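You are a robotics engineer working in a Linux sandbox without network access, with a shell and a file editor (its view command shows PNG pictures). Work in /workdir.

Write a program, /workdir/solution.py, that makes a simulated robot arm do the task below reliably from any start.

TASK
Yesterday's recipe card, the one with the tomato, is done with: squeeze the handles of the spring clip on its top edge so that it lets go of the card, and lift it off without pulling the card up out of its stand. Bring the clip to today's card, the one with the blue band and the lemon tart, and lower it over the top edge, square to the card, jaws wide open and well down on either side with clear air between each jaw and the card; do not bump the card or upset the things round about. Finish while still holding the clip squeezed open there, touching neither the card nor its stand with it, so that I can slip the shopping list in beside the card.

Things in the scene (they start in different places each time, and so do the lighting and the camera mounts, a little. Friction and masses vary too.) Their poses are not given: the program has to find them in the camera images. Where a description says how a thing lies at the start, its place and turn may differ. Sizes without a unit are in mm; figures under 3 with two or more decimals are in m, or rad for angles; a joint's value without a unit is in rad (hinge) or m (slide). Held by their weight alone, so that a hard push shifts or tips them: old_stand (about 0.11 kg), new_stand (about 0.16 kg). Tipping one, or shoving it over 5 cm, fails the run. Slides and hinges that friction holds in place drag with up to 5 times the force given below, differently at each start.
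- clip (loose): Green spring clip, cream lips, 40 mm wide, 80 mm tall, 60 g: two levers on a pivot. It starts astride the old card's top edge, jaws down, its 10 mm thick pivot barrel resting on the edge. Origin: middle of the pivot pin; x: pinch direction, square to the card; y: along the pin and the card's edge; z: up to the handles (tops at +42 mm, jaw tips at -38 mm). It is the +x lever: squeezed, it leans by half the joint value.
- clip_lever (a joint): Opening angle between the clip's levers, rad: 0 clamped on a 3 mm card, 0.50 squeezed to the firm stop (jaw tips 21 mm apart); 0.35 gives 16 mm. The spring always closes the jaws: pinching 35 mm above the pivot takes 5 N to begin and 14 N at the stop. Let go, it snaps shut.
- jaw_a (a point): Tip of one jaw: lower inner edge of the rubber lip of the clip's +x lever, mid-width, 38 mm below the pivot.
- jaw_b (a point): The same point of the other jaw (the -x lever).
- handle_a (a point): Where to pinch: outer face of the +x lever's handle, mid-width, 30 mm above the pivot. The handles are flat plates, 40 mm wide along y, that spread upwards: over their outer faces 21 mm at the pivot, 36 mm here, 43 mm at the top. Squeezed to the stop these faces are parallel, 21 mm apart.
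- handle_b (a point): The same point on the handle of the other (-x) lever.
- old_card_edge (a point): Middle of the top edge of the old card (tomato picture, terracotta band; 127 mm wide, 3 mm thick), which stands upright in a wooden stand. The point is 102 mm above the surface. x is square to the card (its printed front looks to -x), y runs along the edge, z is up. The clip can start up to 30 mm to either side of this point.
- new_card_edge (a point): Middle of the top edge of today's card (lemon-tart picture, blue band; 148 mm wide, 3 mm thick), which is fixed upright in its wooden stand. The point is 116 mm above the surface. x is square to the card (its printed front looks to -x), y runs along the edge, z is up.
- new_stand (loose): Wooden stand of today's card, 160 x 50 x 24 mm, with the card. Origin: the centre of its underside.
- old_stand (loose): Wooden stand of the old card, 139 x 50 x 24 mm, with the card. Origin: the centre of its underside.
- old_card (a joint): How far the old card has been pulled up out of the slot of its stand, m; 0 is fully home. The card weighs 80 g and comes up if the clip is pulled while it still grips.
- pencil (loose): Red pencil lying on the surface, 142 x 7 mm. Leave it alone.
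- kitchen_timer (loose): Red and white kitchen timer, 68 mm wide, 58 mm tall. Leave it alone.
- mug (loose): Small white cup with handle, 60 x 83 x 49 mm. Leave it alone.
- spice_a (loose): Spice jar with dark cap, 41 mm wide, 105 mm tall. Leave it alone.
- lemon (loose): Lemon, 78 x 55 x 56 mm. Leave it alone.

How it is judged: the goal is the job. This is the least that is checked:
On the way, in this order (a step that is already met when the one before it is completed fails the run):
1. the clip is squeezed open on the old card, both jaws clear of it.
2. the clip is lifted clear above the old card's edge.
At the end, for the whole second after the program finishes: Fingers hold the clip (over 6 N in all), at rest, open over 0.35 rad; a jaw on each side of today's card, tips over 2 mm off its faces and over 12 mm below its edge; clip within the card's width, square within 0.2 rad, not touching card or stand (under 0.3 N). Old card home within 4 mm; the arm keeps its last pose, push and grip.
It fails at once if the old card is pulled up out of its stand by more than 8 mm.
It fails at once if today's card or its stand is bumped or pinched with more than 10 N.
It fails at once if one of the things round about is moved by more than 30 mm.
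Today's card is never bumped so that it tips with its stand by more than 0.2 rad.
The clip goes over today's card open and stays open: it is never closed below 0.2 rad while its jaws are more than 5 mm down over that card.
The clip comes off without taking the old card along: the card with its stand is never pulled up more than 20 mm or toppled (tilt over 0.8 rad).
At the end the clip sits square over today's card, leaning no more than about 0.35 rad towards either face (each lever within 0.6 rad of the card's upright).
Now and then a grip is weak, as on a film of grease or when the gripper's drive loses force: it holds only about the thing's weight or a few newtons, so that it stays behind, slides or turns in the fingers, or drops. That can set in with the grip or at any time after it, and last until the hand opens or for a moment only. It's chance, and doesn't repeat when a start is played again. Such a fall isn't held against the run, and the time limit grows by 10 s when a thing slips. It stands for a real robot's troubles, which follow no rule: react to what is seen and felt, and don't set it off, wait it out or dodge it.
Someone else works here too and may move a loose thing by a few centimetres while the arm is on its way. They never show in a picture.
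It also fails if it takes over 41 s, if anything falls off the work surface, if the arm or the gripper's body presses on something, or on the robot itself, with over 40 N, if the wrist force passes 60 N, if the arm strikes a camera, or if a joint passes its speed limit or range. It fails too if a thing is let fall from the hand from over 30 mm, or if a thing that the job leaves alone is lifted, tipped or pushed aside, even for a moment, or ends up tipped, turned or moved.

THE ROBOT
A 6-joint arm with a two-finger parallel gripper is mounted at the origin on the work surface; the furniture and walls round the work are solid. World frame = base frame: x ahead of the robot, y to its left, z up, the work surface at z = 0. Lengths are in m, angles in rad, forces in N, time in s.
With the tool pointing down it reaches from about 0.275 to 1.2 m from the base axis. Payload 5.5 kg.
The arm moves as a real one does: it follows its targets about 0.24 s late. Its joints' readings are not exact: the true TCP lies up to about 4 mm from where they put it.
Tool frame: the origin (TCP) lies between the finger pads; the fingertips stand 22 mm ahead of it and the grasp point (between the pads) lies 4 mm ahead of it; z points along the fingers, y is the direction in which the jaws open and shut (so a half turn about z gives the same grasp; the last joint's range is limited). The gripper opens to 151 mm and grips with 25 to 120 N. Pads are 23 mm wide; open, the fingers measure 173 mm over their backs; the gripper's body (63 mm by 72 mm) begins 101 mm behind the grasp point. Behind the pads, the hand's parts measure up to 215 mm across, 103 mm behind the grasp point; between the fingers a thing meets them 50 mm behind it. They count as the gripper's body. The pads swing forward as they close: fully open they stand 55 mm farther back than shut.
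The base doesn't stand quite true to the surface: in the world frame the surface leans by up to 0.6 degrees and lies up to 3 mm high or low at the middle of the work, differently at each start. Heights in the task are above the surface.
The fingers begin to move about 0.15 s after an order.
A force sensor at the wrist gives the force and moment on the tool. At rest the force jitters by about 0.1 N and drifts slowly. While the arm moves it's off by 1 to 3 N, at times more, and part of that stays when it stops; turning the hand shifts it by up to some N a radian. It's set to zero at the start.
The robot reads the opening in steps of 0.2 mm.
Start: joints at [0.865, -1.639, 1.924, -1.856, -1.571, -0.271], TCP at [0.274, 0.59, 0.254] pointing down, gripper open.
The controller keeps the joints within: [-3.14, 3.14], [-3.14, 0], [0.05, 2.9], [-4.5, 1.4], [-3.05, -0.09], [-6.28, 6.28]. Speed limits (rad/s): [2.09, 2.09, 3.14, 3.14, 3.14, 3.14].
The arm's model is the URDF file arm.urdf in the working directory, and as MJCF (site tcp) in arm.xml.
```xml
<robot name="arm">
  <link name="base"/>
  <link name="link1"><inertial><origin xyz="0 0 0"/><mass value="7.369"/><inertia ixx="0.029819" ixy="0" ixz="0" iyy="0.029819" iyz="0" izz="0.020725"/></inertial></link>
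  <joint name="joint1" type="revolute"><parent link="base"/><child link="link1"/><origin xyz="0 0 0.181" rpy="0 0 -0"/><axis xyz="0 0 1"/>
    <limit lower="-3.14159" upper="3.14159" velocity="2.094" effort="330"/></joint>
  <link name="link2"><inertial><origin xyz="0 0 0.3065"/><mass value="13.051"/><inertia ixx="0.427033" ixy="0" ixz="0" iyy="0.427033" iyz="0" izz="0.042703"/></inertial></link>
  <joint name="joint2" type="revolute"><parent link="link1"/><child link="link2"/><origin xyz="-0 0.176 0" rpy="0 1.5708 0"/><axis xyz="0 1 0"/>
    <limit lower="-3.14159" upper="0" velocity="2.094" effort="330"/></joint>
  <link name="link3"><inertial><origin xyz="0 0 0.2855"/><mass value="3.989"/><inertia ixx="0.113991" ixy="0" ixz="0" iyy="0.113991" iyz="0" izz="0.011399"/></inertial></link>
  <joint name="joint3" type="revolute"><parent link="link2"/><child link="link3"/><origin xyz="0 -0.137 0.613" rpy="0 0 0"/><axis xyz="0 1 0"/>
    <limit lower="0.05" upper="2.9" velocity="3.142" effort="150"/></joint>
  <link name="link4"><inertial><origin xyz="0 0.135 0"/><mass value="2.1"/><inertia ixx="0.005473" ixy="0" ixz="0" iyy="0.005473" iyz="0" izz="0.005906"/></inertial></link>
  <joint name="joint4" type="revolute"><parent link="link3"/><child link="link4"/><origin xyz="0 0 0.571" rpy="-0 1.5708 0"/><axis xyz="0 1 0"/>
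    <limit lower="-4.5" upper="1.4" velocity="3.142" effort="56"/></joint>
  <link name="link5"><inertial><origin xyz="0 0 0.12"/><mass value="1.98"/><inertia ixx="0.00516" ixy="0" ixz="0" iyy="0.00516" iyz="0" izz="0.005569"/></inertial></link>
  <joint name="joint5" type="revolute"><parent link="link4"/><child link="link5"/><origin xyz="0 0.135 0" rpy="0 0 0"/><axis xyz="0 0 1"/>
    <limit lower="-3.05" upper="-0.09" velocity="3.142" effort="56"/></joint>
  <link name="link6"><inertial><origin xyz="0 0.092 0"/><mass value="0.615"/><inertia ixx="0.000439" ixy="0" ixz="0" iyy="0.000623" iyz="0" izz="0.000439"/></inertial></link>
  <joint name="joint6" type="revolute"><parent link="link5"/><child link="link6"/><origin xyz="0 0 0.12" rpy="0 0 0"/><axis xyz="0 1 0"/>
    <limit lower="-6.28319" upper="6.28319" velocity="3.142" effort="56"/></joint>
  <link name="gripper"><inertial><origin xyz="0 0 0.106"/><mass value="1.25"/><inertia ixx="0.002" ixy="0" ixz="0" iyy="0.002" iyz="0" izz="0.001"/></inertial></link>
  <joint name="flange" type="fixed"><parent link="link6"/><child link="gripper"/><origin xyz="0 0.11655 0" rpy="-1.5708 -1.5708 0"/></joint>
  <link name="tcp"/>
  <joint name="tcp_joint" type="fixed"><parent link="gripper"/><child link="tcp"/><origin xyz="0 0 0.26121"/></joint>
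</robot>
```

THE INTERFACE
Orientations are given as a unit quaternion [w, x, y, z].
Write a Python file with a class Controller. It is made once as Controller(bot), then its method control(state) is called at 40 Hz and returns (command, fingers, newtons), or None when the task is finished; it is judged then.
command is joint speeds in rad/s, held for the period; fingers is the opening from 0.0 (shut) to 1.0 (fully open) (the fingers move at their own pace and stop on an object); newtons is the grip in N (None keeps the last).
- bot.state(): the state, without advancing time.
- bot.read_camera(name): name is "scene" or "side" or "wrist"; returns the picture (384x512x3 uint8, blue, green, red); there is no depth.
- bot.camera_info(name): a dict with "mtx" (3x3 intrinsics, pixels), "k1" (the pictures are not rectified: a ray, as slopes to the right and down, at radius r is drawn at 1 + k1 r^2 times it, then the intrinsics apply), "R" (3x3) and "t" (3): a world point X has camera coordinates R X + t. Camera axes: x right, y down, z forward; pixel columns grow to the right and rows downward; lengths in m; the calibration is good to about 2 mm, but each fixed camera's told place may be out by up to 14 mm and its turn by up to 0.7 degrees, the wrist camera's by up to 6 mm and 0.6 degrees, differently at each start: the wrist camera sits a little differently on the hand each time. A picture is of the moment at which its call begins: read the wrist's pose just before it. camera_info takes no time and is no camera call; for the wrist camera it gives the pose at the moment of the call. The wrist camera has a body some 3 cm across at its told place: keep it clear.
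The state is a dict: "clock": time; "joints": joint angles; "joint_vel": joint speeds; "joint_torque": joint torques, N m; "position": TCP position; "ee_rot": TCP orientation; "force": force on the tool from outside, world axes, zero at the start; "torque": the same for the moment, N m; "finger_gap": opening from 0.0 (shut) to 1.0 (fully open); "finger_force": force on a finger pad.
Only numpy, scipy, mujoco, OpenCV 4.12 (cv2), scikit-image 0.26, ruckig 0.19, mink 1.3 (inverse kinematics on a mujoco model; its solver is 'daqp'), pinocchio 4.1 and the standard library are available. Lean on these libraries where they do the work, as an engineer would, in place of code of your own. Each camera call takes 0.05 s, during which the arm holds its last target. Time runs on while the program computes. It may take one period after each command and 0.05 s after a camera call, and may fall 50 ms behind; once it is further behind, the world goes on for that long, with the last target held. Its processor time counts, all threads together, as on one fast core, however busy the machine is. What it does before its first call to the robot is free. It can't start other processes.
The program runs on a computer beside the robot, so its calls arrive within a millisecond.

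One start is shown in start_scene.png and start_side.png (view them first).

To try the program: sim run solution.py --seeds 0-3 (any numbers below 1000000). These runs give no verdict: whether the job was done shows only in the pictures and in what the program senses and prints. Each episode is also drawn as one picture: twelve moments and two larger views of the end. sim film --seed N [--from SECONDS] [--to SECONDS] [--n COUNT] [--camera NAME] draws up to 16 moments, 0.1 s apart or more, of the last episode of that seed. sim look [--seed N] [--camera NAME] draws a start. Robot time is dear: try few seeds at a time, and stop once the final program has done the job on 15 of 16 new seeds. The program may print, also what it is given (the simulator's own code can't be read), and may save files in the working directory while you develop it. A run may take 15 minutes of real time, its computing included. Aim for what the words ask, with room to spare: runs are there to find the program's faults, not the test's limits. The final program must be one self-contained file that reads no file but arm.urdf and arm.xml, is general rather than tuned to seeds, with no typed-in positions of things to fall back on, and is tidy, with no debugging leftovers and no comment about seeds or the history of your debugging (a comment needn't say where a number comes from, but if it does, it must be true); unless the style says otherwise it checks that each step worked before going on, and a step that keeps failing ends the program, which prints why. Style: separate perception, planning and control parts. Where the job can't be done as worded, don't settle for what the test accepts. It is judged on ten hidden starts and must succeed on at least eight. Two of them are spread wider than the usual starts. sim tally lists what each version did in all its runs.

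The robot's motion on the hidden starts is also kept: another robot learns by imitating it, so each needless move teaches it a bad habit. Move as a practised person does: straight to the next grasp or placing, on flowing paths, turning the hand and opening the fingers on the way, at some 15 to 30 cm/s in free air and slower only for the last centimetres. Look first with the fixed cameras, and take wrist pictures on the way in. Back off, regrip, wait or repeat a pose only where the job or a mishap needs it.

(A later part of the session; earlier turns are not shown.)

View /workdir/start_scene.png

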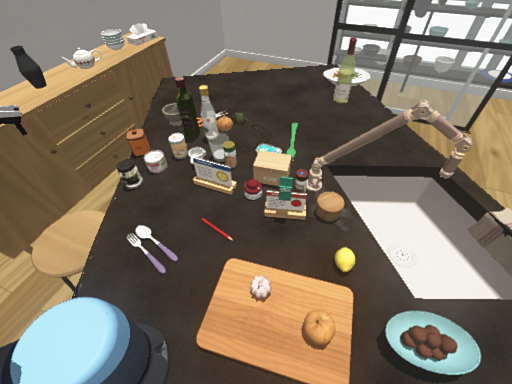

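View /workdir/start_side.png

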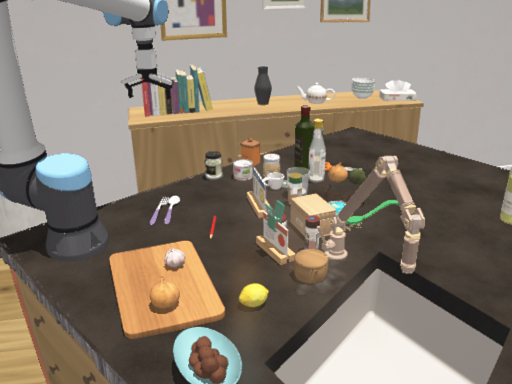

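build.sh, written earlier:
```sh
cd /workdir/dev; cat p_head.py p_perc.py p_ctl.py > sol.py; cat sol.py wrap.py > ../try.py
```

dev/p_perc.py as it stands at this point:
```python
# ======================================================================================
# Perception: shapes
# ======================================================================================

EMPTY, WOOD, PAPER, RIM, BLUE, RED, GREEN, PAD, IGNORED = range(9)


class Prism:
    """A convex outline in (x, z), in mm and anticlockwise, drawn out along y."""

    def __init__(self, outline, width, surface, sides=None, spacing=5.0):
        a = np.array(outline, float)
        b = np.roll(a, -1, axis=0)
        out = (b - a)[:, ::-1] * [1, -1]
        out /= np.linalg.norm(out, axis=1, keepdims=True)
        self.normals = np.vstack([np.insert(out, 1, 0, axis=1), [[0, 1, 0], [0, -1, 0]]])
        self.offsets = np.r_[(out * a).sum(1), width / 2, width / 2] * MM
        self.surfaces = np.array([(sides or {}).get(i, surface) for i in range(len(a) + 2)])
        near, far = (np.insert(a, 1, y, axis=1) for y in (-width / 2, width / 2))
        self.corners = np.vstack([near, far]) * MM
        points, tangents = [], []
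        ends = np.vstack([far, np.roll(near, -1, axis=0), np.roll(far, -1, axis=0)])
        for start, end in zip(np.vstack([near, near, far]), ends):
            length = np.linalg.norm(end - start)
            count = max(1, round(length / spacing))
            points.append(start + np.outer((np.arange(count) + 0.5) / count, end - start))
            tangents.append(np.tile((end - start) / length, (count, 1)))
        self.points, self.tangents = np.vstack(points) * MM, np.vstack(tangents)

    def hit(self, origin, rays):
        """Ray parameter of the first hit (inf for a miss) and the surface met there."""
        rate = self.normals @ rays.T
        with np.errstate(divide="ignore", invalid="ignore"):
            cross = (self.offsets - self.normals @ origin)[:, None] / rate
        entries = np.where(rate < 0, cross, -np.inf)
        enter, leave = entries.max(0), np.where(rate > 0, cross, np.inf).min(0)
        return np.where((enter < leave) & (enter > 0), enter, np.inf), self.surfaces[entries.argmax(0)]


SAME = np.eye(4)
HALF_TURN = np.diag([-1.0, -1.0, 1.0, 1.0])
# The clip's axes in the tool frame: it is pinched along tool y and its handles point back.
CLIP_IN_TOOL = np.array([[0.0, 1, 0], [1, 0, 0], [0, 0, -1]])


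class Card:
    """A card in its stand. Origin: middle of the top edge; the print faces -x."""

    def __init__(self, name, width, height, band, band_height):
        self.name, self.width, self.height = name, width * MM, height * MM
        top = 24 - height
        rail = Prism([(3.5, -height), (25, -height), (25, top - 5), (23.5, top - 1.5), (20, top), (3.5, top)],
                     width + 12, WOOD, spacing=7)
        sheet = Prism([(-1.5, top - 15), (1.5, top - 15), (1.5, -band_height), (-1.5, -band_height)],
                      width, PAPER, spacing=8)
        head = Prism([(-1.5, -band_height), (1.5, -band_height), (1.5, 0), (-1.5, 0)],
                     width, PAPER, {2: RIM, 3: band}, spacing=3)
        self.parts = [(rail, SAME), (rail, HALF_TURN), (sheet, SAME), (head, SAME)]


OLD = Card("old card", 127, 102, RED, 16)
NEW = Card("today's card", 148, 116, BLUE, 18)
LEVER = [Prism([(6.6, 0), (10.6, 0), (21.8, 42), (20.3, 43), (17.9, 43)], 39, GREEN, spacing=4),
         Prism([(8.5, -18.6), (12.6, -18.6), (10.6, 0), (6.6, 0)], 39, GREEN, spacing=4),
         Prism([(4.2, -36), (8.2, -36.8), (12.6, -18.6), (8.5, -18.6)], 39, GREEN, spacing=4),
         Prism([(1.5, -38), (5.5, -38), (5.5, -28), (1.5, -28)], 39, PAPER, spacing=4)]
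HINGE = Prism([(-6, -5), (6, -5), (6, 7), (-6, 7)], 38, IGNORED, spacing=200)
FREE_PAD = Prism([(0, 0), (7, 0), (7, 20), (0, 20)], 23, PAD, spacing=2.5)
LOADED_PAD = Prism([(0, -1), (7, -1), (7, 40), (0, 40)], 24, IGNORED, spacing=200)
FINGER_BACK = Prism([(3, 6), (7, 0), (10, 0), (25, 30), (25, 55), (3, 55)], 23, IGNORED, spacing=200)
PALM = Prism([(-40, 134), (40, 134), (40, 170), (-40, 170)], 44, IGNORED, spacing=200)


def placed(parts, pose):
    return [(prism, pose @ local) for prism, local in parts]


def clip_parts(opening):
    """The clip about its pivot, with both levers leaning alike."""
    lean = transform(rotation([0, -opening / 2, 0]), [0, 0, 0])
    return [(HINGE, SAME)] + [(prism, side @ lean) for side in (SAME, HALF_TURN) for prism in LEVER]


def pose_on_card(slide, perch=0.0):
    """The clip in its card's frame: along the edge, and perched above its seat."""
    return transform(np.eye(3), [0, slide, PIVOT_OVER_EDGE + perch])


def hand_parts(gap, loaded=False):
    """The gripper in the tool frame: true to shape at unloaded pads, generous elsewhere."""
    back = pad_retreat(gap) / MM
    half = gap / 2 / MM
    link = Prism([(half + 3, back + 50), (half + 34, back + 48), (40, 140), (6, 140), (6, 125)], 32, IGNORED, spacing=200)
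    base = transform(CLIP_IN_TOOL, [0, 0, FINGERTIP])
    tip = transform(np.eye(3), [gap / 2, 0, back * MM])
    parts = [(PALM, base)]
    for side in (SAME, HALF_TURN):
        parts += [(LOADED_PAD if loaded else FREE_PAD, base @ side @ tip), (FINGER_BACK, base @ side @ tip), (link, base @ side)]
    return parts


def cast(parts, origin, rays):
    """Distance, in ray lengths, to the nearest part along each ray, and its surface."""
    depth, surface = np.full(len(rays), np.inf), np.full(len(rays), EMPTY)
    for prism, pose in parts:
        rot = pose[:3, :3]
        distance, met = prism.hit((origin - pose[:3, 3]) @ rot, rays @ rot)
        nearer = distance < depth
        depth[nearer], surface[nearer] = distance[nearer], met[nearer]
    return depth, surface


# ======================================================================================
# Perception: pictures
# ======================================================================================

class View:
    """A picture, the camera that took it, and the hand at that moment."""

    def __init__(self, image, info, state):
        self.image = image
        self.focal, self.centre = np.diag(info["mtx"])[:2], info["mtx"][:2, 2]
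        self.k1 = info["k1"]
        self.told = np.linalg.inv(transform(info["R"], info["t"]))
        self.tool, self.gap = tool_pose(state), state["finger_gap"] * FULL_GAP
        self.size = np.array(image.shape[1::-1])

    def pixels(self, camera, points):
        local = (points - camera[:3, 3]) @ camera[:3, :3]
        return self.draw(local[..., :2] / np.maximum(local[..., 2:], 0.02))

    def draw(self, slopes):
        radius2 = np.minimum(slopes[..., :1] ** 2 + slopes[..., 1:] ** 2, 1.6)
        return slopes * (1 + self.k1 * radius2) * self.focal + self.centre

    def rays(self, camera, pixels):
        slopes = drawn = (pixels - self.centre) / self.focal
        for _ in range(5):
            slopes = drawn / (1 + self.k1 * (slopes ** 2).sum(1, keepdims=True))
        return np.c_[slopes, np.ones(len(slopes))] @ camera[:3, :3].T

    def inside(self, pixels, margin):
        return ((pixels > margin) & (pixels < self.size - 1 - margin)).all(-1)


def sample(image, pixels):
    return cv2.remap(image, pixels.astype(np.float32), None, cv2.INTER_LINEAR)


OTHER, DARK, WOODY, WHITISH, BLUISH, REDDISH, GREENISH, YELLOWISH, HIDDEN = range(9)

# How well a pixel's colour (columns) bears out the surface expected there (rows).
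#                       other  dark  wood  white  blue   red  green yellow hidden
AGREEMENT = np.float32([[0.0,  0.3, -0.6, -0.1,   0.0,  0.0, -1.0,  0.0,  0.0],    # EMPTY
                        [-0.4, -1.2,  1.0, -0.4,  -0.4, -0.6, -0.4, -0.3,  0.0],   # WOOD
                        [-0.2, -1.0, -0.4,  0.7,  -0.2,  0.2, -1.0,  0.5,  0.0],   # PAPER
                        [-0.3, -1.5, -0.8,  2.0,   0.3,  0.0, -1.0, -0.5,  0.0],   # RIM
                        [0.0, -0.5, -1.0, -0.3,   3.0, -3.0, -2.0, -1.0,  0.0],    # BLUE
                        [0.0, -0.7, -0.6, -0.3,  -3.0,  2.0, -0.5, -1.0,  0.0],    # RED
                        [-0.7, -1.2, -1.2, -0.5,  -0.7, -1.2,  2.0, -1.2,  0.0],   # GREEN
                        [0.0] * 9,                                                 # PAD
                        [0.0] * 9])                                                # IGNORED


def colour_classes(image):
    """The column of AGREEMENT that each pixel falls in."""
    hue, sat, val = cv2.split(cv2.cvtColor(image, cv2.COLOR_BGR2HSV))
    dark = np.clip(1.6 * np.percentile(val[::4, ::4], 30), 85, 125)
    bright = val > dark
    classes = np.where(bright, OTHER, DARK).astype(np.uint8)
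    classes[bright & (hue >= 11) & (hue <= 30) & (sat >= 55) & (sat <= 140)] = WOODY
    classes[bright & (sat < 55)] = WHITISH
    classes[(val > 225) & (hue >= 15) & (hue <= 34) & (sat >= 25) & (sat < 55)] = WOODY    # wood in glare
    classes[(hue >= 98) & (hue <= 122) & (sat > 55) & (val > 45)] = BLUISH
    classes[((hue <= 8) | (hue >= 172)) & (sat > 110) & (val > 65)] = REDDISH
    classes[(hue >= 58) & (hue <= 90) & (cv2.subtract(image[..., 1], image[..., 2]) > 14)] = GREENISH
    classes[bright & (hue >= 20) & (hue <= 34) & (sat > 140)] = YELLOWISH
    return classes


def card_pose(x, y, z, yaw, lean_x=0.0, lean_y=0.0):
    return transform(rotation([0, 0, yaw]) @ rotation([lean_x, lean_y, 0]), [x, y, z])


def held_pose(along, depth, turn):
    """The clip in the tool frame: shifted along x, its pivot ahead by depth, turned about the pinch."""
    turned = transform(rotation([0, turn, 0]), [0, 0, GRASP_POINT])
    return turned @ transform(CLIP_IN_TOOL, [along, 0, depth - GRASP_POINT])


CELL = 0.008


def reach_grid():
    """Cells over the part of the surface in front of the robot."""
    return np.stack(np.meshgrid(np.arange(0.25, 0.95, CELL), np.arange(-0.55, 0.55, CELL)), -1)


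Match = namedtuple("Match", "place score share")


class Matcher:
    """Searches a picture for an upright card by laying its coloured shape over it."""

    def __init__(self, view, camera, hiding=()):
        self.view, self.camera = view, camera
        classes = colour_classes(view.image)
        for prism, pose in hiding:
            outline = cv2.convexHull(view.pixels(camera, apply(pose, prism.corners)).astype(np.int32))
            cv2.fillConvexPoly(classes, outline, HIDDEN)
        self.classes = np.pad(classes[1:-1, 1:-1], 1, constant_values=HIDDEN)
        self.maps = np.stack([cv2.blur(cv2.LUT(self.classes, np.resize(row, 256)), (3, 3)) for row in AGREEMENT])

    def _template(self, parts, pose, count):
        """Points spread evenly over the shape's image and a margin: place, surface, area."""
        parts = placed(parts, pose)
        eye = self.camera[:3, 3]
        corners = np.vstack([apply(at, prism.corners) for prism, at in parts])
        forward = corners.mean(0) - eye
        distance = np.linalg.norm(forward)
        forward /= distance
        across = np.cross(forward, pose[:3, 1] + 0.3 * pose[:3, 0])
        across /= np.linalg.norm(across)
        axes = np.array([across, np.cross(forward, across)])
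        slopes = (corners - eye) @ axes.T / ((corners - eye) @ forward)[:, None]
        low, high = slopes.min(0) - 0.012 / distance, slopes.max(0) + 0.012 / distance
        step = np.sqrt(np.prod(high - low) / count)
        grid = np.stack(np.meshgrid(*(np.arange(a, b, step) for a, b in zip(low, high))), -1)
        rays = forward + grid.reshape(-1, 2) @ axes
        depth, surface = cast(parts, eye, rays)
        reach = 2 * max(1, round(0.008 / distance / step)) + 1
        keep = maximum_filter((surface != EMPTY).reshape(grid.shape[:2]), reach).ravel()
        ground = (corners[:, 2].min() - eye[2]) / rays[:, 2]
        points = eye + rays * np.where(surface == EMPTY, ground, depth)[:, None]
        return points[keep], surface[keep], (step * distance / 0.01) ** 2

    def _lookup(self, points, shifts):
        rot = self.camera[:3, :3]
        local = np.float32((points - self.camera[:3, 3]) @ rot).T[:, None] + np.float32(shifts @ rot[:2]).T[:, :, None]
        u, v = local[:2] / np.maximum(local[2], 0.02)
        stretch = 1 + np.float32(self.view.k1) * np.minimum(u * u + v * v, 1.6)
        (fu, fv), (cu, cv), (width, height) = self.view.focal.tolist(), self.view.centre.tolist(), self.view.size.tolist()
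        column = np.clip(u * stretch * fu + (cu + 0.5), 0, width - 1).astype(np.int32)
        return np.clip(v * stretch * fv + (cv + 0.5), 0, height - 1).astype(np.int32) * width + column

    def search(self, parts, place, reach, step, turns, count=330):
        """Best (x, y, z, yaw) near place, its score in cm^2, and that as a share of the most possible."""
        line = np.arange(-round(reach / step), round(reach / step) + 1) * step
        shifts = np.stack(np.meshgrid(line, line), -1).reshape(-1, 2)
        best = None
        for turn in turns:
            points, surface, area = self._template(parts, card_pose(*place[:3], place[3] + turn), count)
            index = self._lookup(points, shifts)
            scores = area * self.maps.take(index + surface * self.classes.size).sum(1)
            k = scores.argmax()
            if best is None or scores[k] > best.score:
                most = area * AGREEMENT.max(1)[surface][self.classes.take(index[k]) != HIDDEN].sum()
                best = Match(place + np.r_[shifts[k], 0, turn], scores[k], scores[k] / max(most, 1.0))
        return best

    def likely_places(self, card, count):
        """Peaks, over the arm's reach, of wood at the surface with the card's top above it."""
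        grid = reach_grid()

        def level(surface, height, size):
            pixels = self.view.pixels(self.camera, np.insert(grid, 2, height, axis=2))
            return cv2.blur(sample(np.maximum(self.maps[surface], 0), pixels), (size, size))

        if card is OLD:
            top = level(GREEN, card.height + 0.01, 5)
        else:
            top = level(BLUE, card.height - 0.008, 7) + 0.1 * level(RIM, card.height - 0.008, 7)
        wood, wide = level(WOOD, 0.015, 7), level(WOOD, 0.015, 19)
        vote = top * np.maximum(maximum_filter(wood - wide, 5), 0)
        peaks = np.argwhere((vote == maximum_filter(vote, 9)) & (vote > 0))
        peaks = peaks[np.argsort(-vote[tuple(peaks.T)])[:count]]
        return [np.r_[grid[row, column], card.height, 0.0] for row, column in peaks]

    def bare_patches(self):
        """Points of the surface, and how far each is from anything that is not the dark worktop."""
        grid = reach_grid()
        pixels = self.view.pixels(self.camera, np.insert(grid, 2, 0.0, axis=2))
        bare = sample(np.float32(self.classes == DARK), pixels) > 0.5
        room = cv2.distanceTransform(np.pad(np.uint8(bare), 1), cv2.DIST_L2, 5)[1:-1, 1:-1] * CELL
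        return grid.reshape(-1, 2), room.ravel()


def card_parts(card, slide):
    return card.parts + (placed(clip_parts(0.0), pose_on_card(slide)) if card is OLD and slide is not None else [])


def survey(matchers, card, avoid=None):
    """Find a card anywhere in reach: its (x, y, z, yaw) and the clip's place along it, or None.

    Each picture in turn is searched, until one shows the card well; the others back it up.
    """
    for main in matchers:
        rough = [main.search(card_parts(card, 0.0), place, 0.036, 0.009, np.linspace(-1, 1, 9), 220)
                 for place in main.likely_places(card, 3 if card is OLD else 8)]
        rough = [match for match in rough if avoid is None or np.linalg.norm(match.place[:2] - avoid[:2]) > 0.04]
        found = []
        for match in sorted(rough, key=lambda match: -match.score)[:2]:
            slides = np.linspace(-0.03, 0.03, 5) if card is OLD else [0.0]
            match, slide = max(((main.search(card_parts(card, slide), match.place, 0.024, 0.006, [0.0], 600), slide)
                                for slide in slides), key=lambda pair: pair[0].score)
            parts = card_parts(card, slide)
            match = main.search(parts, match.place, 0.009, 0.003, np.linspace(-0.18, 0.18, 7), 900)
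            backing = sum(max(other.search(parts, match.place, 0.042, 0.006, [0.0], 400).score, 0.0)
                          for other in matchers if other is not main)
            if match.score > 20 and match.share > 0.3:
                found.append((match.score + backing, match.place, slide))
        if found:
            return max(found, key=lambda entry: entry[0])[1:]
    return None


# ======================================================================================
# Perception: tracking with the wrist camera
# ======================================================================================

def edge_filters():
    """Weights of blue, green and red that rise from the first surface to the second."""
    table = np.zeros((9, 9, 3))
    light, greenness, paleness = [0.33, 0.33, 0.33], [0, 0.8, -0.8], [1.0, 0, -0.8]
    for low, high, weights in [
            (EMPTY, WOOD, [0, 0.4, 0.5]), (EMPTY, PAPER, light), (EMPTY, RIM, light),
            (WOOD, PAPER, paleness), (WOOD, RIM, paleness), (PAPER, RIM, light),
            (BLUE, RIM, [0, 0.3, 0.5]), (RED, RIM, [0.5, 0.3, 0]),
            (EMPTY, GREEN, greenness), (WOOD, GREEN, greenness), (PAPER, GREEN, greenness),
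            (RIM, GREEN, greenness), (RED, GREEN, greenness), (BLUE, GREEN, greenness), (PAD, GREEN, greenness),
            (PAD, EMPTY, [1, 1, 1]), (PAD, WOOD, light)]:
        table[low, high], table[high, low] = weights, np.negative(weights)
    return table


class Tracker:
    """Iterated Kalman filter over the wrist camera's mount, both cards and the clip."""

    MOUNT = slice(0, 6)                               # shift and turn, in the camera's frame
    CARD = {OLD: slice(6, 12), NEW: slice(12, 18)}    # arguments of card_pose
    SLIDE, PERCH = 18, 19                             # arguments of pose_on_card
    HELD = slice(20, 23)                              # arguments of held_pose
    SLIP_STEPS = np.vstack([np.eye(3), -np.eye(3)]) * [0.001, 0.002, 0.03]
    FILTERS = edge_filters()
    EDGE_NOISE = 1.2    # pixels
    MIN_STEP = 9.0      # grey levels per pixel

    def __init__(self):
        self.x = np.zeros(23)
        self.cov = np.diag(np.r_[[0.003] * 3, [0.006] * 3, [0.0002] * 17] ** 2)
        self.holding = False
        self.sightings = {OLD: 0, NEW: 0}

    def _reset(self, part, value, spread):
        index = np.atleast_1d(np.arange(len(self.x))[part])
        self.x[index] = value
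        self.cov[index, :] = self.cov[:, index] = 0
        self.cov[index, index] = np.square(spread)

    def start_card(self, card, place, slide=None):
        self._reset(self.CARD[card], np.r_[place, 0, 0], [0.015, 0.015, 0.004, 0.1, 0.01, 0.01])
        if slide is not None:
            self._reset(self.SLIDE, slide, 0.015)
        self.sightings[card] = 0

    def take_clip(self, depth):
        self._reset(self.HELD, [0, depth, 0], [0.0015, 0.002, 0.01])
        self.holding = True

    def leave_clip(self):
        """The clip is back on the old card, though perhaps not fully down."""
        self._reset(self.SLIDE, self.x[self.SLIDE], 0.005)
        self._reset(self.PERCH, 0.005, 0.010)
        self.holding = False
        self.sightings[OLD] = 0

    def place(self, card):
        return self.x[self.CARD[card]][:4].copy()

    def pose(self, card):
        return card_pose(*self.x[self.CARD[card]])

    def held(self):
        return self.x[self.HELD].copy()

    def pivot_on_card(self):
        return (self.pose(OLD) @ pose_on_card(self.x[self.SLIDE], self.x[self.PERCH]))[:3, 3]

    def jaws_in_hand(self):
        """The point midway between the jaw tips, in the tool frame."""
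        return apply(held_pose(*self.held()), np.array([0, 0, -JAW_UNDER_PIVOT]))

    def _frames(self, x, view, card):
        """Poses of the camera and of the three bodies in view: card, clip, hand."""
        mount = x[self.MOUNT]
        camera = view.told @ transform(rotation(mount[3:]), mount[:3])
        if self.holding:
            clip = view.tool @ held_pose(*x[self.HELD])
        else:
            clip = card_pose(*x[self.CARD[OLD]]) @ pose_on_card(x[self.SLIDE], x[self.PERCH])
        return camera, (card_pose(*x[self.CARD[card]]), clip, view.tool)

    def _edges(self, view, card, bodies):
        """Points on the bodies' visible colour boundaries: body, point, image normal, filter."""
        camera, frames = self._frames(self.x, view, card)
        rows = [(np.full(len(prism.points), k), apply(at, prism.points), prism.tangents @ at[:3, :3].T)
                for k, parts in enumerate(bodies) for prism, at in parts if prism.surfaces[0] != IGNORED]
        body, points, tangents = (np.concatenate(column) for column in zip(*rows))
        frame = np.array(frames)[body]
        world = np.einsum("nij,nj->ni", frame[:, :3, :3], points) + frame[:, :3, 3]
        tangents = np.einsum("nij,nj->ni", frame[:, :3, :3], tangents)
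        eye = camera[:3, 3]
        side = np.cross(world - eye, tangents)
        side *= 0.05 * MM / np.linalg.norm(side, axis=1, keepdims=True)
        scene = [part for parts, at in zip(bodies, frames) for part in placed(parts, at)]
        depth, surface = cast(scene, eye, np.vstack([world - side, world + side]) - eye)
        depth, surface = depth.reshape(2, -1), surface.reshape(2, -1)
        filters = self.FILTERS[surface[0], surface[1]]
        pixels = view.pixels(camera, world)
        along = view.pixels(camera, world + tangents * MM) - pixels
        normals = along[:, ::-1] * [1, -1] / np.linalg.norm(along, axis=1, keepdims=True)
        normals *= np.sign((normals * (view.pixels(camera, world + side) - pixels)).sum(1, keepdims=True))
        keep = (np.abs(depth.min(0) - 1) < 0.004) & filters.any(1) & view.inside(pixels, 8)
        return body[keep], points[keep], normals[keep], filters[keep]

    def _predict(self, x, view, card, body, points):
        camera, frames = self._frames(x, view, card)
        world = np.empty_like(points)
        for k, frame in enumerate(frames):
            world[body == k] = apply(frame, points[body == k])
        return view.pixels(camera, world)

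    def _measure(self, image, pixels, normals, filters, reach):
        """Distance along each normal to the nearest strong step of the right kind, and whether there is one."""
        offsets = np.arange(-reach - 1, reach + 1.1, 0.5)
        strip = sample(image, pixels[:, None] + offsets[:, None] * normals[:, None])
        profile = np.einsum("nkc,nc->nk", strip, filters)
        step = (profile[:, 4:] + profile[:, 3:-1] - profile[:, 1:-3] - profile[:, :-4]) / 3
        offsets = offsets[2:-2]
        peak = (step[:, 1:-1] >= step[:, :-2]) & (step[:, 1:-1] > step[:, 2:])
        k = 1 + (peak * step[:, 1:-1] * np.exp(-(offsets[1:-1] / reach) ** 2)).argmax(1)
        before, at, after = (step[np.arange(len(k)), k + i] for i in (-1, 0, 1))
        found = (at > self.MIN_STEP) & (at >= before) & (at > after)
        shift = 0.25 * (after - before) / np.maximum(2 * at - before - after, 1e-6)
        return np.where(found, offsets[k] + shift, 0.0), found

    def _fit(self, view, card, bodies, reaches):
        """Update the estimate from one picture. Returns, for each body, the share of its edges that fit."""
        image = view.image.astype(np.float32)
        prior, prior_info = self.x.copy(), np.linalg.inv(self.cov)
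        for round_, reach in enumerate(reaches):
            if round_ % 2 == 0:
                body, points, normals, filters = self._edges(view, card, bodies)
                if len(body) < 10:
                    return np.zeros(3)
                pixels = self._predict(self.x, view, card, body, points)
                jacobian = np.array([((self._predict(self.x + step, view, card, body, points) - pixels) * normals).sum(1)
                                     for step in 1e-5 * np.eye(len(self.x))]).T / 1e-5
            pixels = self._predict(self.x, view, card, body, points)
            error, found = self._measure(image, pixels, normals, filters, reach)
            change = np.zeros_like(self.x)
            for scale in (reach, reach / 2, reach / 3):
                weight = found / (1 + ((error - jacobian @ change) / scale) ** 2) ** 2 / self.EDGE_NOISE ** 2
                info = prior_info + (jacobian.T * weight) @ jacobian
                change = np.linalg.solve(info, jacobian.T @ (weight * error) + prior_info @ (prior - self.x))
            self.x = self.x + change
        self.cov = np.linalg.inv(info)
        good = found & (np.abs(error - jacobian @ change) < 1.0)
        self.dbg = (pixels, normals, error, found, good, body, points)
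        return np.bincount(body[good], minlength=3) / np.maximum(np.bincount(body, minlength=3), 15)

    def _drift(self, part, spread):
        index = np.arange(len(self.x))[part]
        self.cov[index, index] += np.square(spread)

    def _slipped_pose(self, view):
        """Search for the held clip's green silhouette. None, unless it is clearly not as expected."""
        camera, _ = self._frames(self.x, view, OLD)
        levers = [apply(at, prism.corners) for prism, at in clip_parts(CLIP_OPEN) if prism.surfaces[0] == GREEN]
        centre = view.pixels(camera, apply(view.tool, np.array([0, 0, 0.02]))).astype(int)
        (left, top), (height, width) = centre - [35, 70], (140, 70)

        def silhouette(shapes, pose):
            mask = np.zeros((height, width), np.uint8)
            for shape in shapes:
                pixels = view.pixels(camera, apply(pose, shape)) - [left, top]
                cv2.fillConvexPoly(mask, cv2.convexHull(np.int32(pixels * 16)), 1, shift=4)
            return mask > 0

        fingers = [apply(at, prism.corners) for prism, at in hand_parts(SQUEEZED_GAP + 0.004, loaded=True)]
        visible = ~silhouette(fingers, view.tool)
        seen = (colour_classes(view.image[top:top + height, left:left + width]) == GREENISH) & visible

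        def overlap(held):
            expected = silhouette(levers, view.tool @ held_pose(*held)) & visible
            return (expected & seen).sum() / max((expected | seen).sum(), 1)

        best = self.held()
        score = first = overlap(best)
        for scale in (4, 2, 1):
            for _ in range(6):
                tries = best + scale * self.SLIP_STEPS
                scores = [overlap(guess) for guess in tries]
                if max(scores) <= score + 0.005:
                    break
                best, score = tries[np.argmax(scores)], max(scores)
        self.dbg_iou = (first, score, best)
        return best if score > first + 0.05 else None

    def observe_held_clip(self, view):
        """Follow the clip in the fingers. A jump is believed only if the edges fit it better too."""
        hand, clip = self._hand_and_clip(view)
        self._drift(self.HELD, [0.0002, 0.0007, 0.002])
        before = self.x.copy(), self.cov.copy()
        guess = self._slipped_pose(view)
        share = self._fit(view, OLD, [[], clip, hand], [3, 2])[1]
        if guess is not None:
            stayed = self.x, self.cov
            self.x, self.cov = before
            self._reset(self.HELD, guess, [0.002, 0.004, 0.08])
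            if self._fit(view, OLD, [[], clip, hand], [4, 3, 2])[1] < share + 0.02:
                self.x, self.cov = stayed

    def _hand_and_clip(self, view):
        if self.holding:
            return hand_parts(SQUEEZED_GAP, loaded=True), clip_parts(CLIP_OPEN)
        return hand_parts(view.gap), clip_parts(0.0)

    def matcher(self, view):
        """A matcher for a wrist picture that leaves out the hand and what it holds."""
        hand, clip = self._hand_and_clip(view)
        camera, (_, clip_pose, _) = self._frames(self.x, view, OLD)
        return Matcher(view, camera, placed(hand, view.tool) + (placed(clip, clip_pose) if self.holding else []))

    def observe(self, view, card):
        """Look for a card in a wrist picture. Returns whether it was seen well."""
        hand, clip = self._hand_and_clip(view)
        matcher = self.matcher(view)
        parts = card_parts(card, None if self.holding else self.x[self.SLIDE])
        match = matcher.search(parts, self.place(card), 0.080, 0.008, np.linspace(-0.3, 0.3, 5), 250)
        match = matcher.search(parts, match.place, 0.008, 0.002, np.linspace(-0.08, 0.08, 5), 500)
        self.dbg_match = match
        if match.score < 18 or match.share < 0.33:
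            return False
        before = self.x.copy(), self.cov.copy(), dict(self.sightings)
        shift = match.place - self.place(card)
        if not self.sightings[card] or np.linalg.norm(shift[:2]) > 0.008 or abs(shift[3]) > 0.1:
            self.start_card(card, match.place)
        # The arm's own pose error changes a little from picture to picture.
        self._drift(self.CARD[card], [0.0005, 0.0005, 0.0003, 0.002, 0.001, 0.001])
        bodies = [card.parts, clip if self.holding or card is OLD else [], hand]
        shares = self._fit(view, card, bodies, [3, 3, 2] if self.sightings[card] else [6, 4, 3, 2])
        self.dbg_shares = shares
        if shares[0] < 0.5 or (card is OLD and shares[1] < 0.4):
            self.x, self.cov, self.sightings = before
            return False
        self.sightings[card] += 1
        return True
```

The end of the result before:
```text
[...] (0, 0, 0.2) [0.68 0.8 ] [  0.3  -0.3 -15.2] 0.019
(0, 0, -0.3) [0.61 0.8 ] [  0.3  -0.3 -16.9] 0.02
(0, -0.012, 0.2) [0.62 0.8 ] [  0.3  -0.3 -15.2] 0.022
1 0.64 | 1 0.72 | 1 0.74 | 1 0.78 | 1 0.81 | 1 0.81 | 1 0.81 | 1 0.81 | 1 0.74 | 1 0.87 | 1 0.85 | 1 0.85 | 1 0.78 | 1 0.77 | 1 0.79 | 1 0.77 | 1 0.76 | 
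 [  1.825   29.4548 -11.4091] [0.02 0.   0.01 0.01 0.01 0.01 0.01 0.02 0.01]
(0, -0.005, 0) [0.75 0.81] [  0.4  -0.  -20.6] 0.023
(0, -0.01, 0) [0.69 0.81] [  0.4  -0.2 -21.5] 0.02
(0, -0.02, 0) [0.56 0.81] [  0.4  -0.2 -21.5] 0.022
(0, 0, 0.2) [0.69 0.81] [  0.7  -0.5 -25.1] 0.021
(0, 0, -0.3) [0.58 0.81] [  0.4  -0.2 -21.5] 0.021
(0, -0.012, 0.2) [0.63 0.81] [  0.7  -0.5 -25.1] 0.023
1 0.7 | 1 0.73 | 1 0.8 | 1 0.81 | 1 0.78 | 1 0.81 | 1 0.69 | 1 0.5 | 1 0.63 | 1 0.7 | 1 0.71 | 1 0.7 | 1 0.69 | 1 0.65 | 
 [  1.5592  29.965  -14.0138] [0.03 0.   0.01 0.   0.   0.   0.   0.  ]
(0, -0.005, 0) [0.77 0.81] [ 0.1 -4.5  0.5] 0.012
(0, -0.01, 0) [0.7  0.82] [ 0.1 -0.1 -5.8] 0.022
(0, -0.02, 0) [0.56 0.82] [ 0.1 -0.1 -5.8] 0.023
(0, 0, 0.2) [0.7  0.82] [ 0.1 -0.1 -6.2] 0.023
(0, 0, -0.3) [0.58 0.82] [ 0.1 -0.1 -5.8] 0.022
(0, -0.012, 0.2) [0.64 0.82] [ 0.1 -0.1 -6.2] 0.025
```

```bash
cd /workdir/dev; sed -i 's/score > first + 0.05 else/score > first + 0.035 else/; s/\[0.0002, 0.0007, 0.002\]/[0.0002, 0.0012, 0.003]/' p_perc.py; sh build.sh; cd ..; sim run try.py --seeds 9-16 | grep -v drawn
```

```text
seed 9: ran (12.27 s, 0.12 s of it while the program computed)
  peaks (forces smoothed over 0.04 s; joint_speed as a share of its limit): {'wrist_N': 5.23, 'joint_speed': 0.37}; upsets: ['new_stand was moved 22 mm at 9.0 s']
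  printed:
    end 10.8 jaws [ -0.1   0.2 -21.8] held [  1.   31.  -11.5] gap 18.9 pics 30 misses 0 minshare [0.56, 0.72]
    tag 94561
seed 10: ran (10.39 s, 0.12 s of it while the program computed)
  peaks (forces smoothed over 0.04 s; joint_speed as a share of its limit): {'wrist_N': 3.91, 'joint_speed': 0.29}
  printed:
    end 8.9 jaws [ -0.1   0.1 -21.9] held [  1.2  31.6 -19.3] gap 18.9 pics 24 misses 0 minshare [0.64, 0.86]
    tag 40208
seed 11: ran (10.31 s, 0.11 s of it while the program computed)
  peaks (forces smoothed over 0.04 s; joint_speed as a share of its limit): {'wrist_N': 4.71, 'joint_speed': 0.27}
  printed:
    end 8.8 jaws [ -0.4   0.1 -21.6] held [  1.6  29.7 -15.9] gap 18.9 pics 25 misses 1 minshare [0.63, 0.81]
    tag 78475
seed 12: ran (10.01 s, 0.13 s of it while the program computed)
  peaks (forces smoothed over 0.04 s; joint_speed as a share of its limit): {'wrist_N': 3.1, 'joint_speed': 0.26}
  printed:
    end 8.5 jaws [ -0.3   0.1 -21.6] held [  2.4  28.8 -25.9] gap 18.9 pics 24 misses 2 minshare [0.62, 0.82]
    tag 05742
seed 13: ran (10.52 s, 0.1 s of it while the program computed)
  peaks (forces smoothed over 0.04 s; joint_speed as a share of its limit): {'wrist_N': 4.73, 'joint_speed': 0.33}; upsets: ['new_stand was moved 32 mm at 1.9 s']
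  printed:
    end 9.0 jaws [ -0.   -0.1 -22.2] held [  1.3  31.  -19.1] gap 18.9 pics 24 misses 0 minshare [0.78, 0.93]
    tag 12300
seed 14: ran (9.79 s, 0.09 s of it while the program computed)
  peaks (forces smoothed over 0.04 s; joint_speed as a share of its limit): {'wrist_N': 4.54, 'joint_speed': 0.27}
  printed:
    Traceback (most recent call last):
      File "/workdir/try.py", line 1116, in control
        try: r=super().control(st)
               ~~~~~~~~~~~~~~~^^^^
      File "/workdir/try.py", line 824, in control
        return self.arm.speeds(self.path.advance(duration)), self.fingers, self.GRIP
                               ~~~~~~~~~~~~~~~~~^^^^^^^^^^
      File "/workdir/try.py", line 751, in advance
        self.level.advance(duration)
        ~~~~~~~~~~~~~~~~~~^^^^^^^^^^
      File "/workdir/try.py", line 704, in advance
        self.generator.calculate(given, self.trajectory)
        ~~~~~~~~~~~~~~~~~~~~~~~~^^^^^^^^^^^^^^^^^^^^^^^^
    ruckig.RuckigError: 
    [ruckig] error in step 2 in dof: 2 for t sync: 0.000000 input: 
    inp.synchronization = Synchronization.Phase
    inp.current_position = [0.4594874426733058, 0.06990442641037731, 1.768990400936631]
    inp.current_velocity = [-3.971125870332653e-20, -6.681631301546414e-20, 4.633334728537468e-15]
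    inp.current_acceleration = [-1.734723475976807e-18, -1.734723475976807e-18, -1.137013506253156e-13]
    inp.target_position = [0.4594874426733058, 0.06990442641037735, 1.76899040093663]
    inp.target_velocity = [0, 0, 0]
    inp.target_acceleration = [0, 0, 0]
    inp.max_velocity = [0.1979898987322329, 0.1979898987322337, 1.2]
    inp.max_acceleration = [0.55, 0.55, 2.5]
    inp.max_jerk = [3, 3, 15]
    inp.max_position = [inf, inf, inf]
    inp.min_position = [-inf, -inf, -inf]
    
    
    end 8.3 jaws [ -0.1   0.1 -18.5] held [  1.9  29.8 -15.6] gap 18.9 pics 21 misses 0 minshare [0.74, 0.92]
    tag 28449
seed 15: ran (28.93 s, 0.11 s of it while the program computed)
  peaks (forces smoothed over 0.04 s; joint_speed as a share of its limit): {'wrist_N': 1.96, 'joint_speed': 0.35}
  printed:
    6.0 s: the clip has slipped in the fingers
    6.1 s: backing off from old card
    7.7 s: old card is not where it was
    15.5 s: the clip has slipped in the fingers
    15.6 s: backing off from old card
    22.9 s: the clip has slipped in the fingers
    23.8 s: backing off from old card
    24.5 s: old card is not where it was
    26.4 s: old card is not where it was
    Giving up: the hand could not be brought down on old card
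    end 27.4 jaws [-195.2 -336.6  106.5] held [  -9.8   64.8 -125.9] gap 18.9 pics 50 misses 11 minshare [0.57, 0.69]
    tag 30759
seed 16: ran (11.73 s, 0.11 s of it while the program computed)
  peaks (forces smoothed over 0.04 s; joint_speed as a share of its limit): {'wrist_N': 3.81, 'joint_speed': 0.35}; upsets: ['new_stand was moved 20 mm at 1.9 s']
  printed:
    Traceback (most recent call last):
      File "/workdir/try.py", line 1116, in control
        try: r=super().control(st)
               ~~~~~~~~~~~~~~~^^^^
      File "/workdir/try.py", line 824, in control
        return self.arm.speeds(self.path.advance(duration)), self.fingers, self.GRIP
                               ~~~~~~~~~~~~~~~~~^^^^^^^^^^
      File "/workdir/try.py", line 751, in advance
        self.level.advance(duration)
        ~~~~~~~~~~~~~~~~~~^^^^^^^^^^
      File "/workdir/try.py", line 704, in advance
        self.generator.calculate(given, self.trajectory)
        ~~~~~~~~~~~~~~~~~~~~~~~~^^^^^^^^^^^^^^^^^^^^^^^^
    ruckig.RuckigError: 
    [ruckig] error in step 2 in dof: 0 for t sync: 0.000000 input: 
    inp.synchronization = Synchronization.Phase
    inp.current_position = [0.5611732355869422, 0.186467396914592, 1.893578057583735]
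    inp.current_velocity = [2.511365013211688e-13, 2.710505431213761e-20, -4.861571615315386e-18]
    inp.current_acceleration = [-7.641428872769699e-12, 0, -7.459310946700271e-17]
    inp.target_position = [0.5611732355869321, 0.186467396914592, 1.893578057583735]
    inp.target_velocity = [0, 0, 0]
    inp.target_acceleration = [0, 0, 0]
    inp.max_velocity = [0.1979898987323334, 0.1979898987321333, 1.2]
    inp.max_acceleration = [0.55, 0.55, 2.5]
    inp.max_jerk = [3, 3, 15]
    inp.max_position = [inf, inf, inf]
    inp.min_position = [-inf, -inf, -inf]
    
    
    end 10.3 jaws [0.1 0.  0.3] held [  1.6  30.4 -11.4] gap 18.9 pics 23 misses 0 minshare [0.57, 0.81]
    tag 22517
8 run
```

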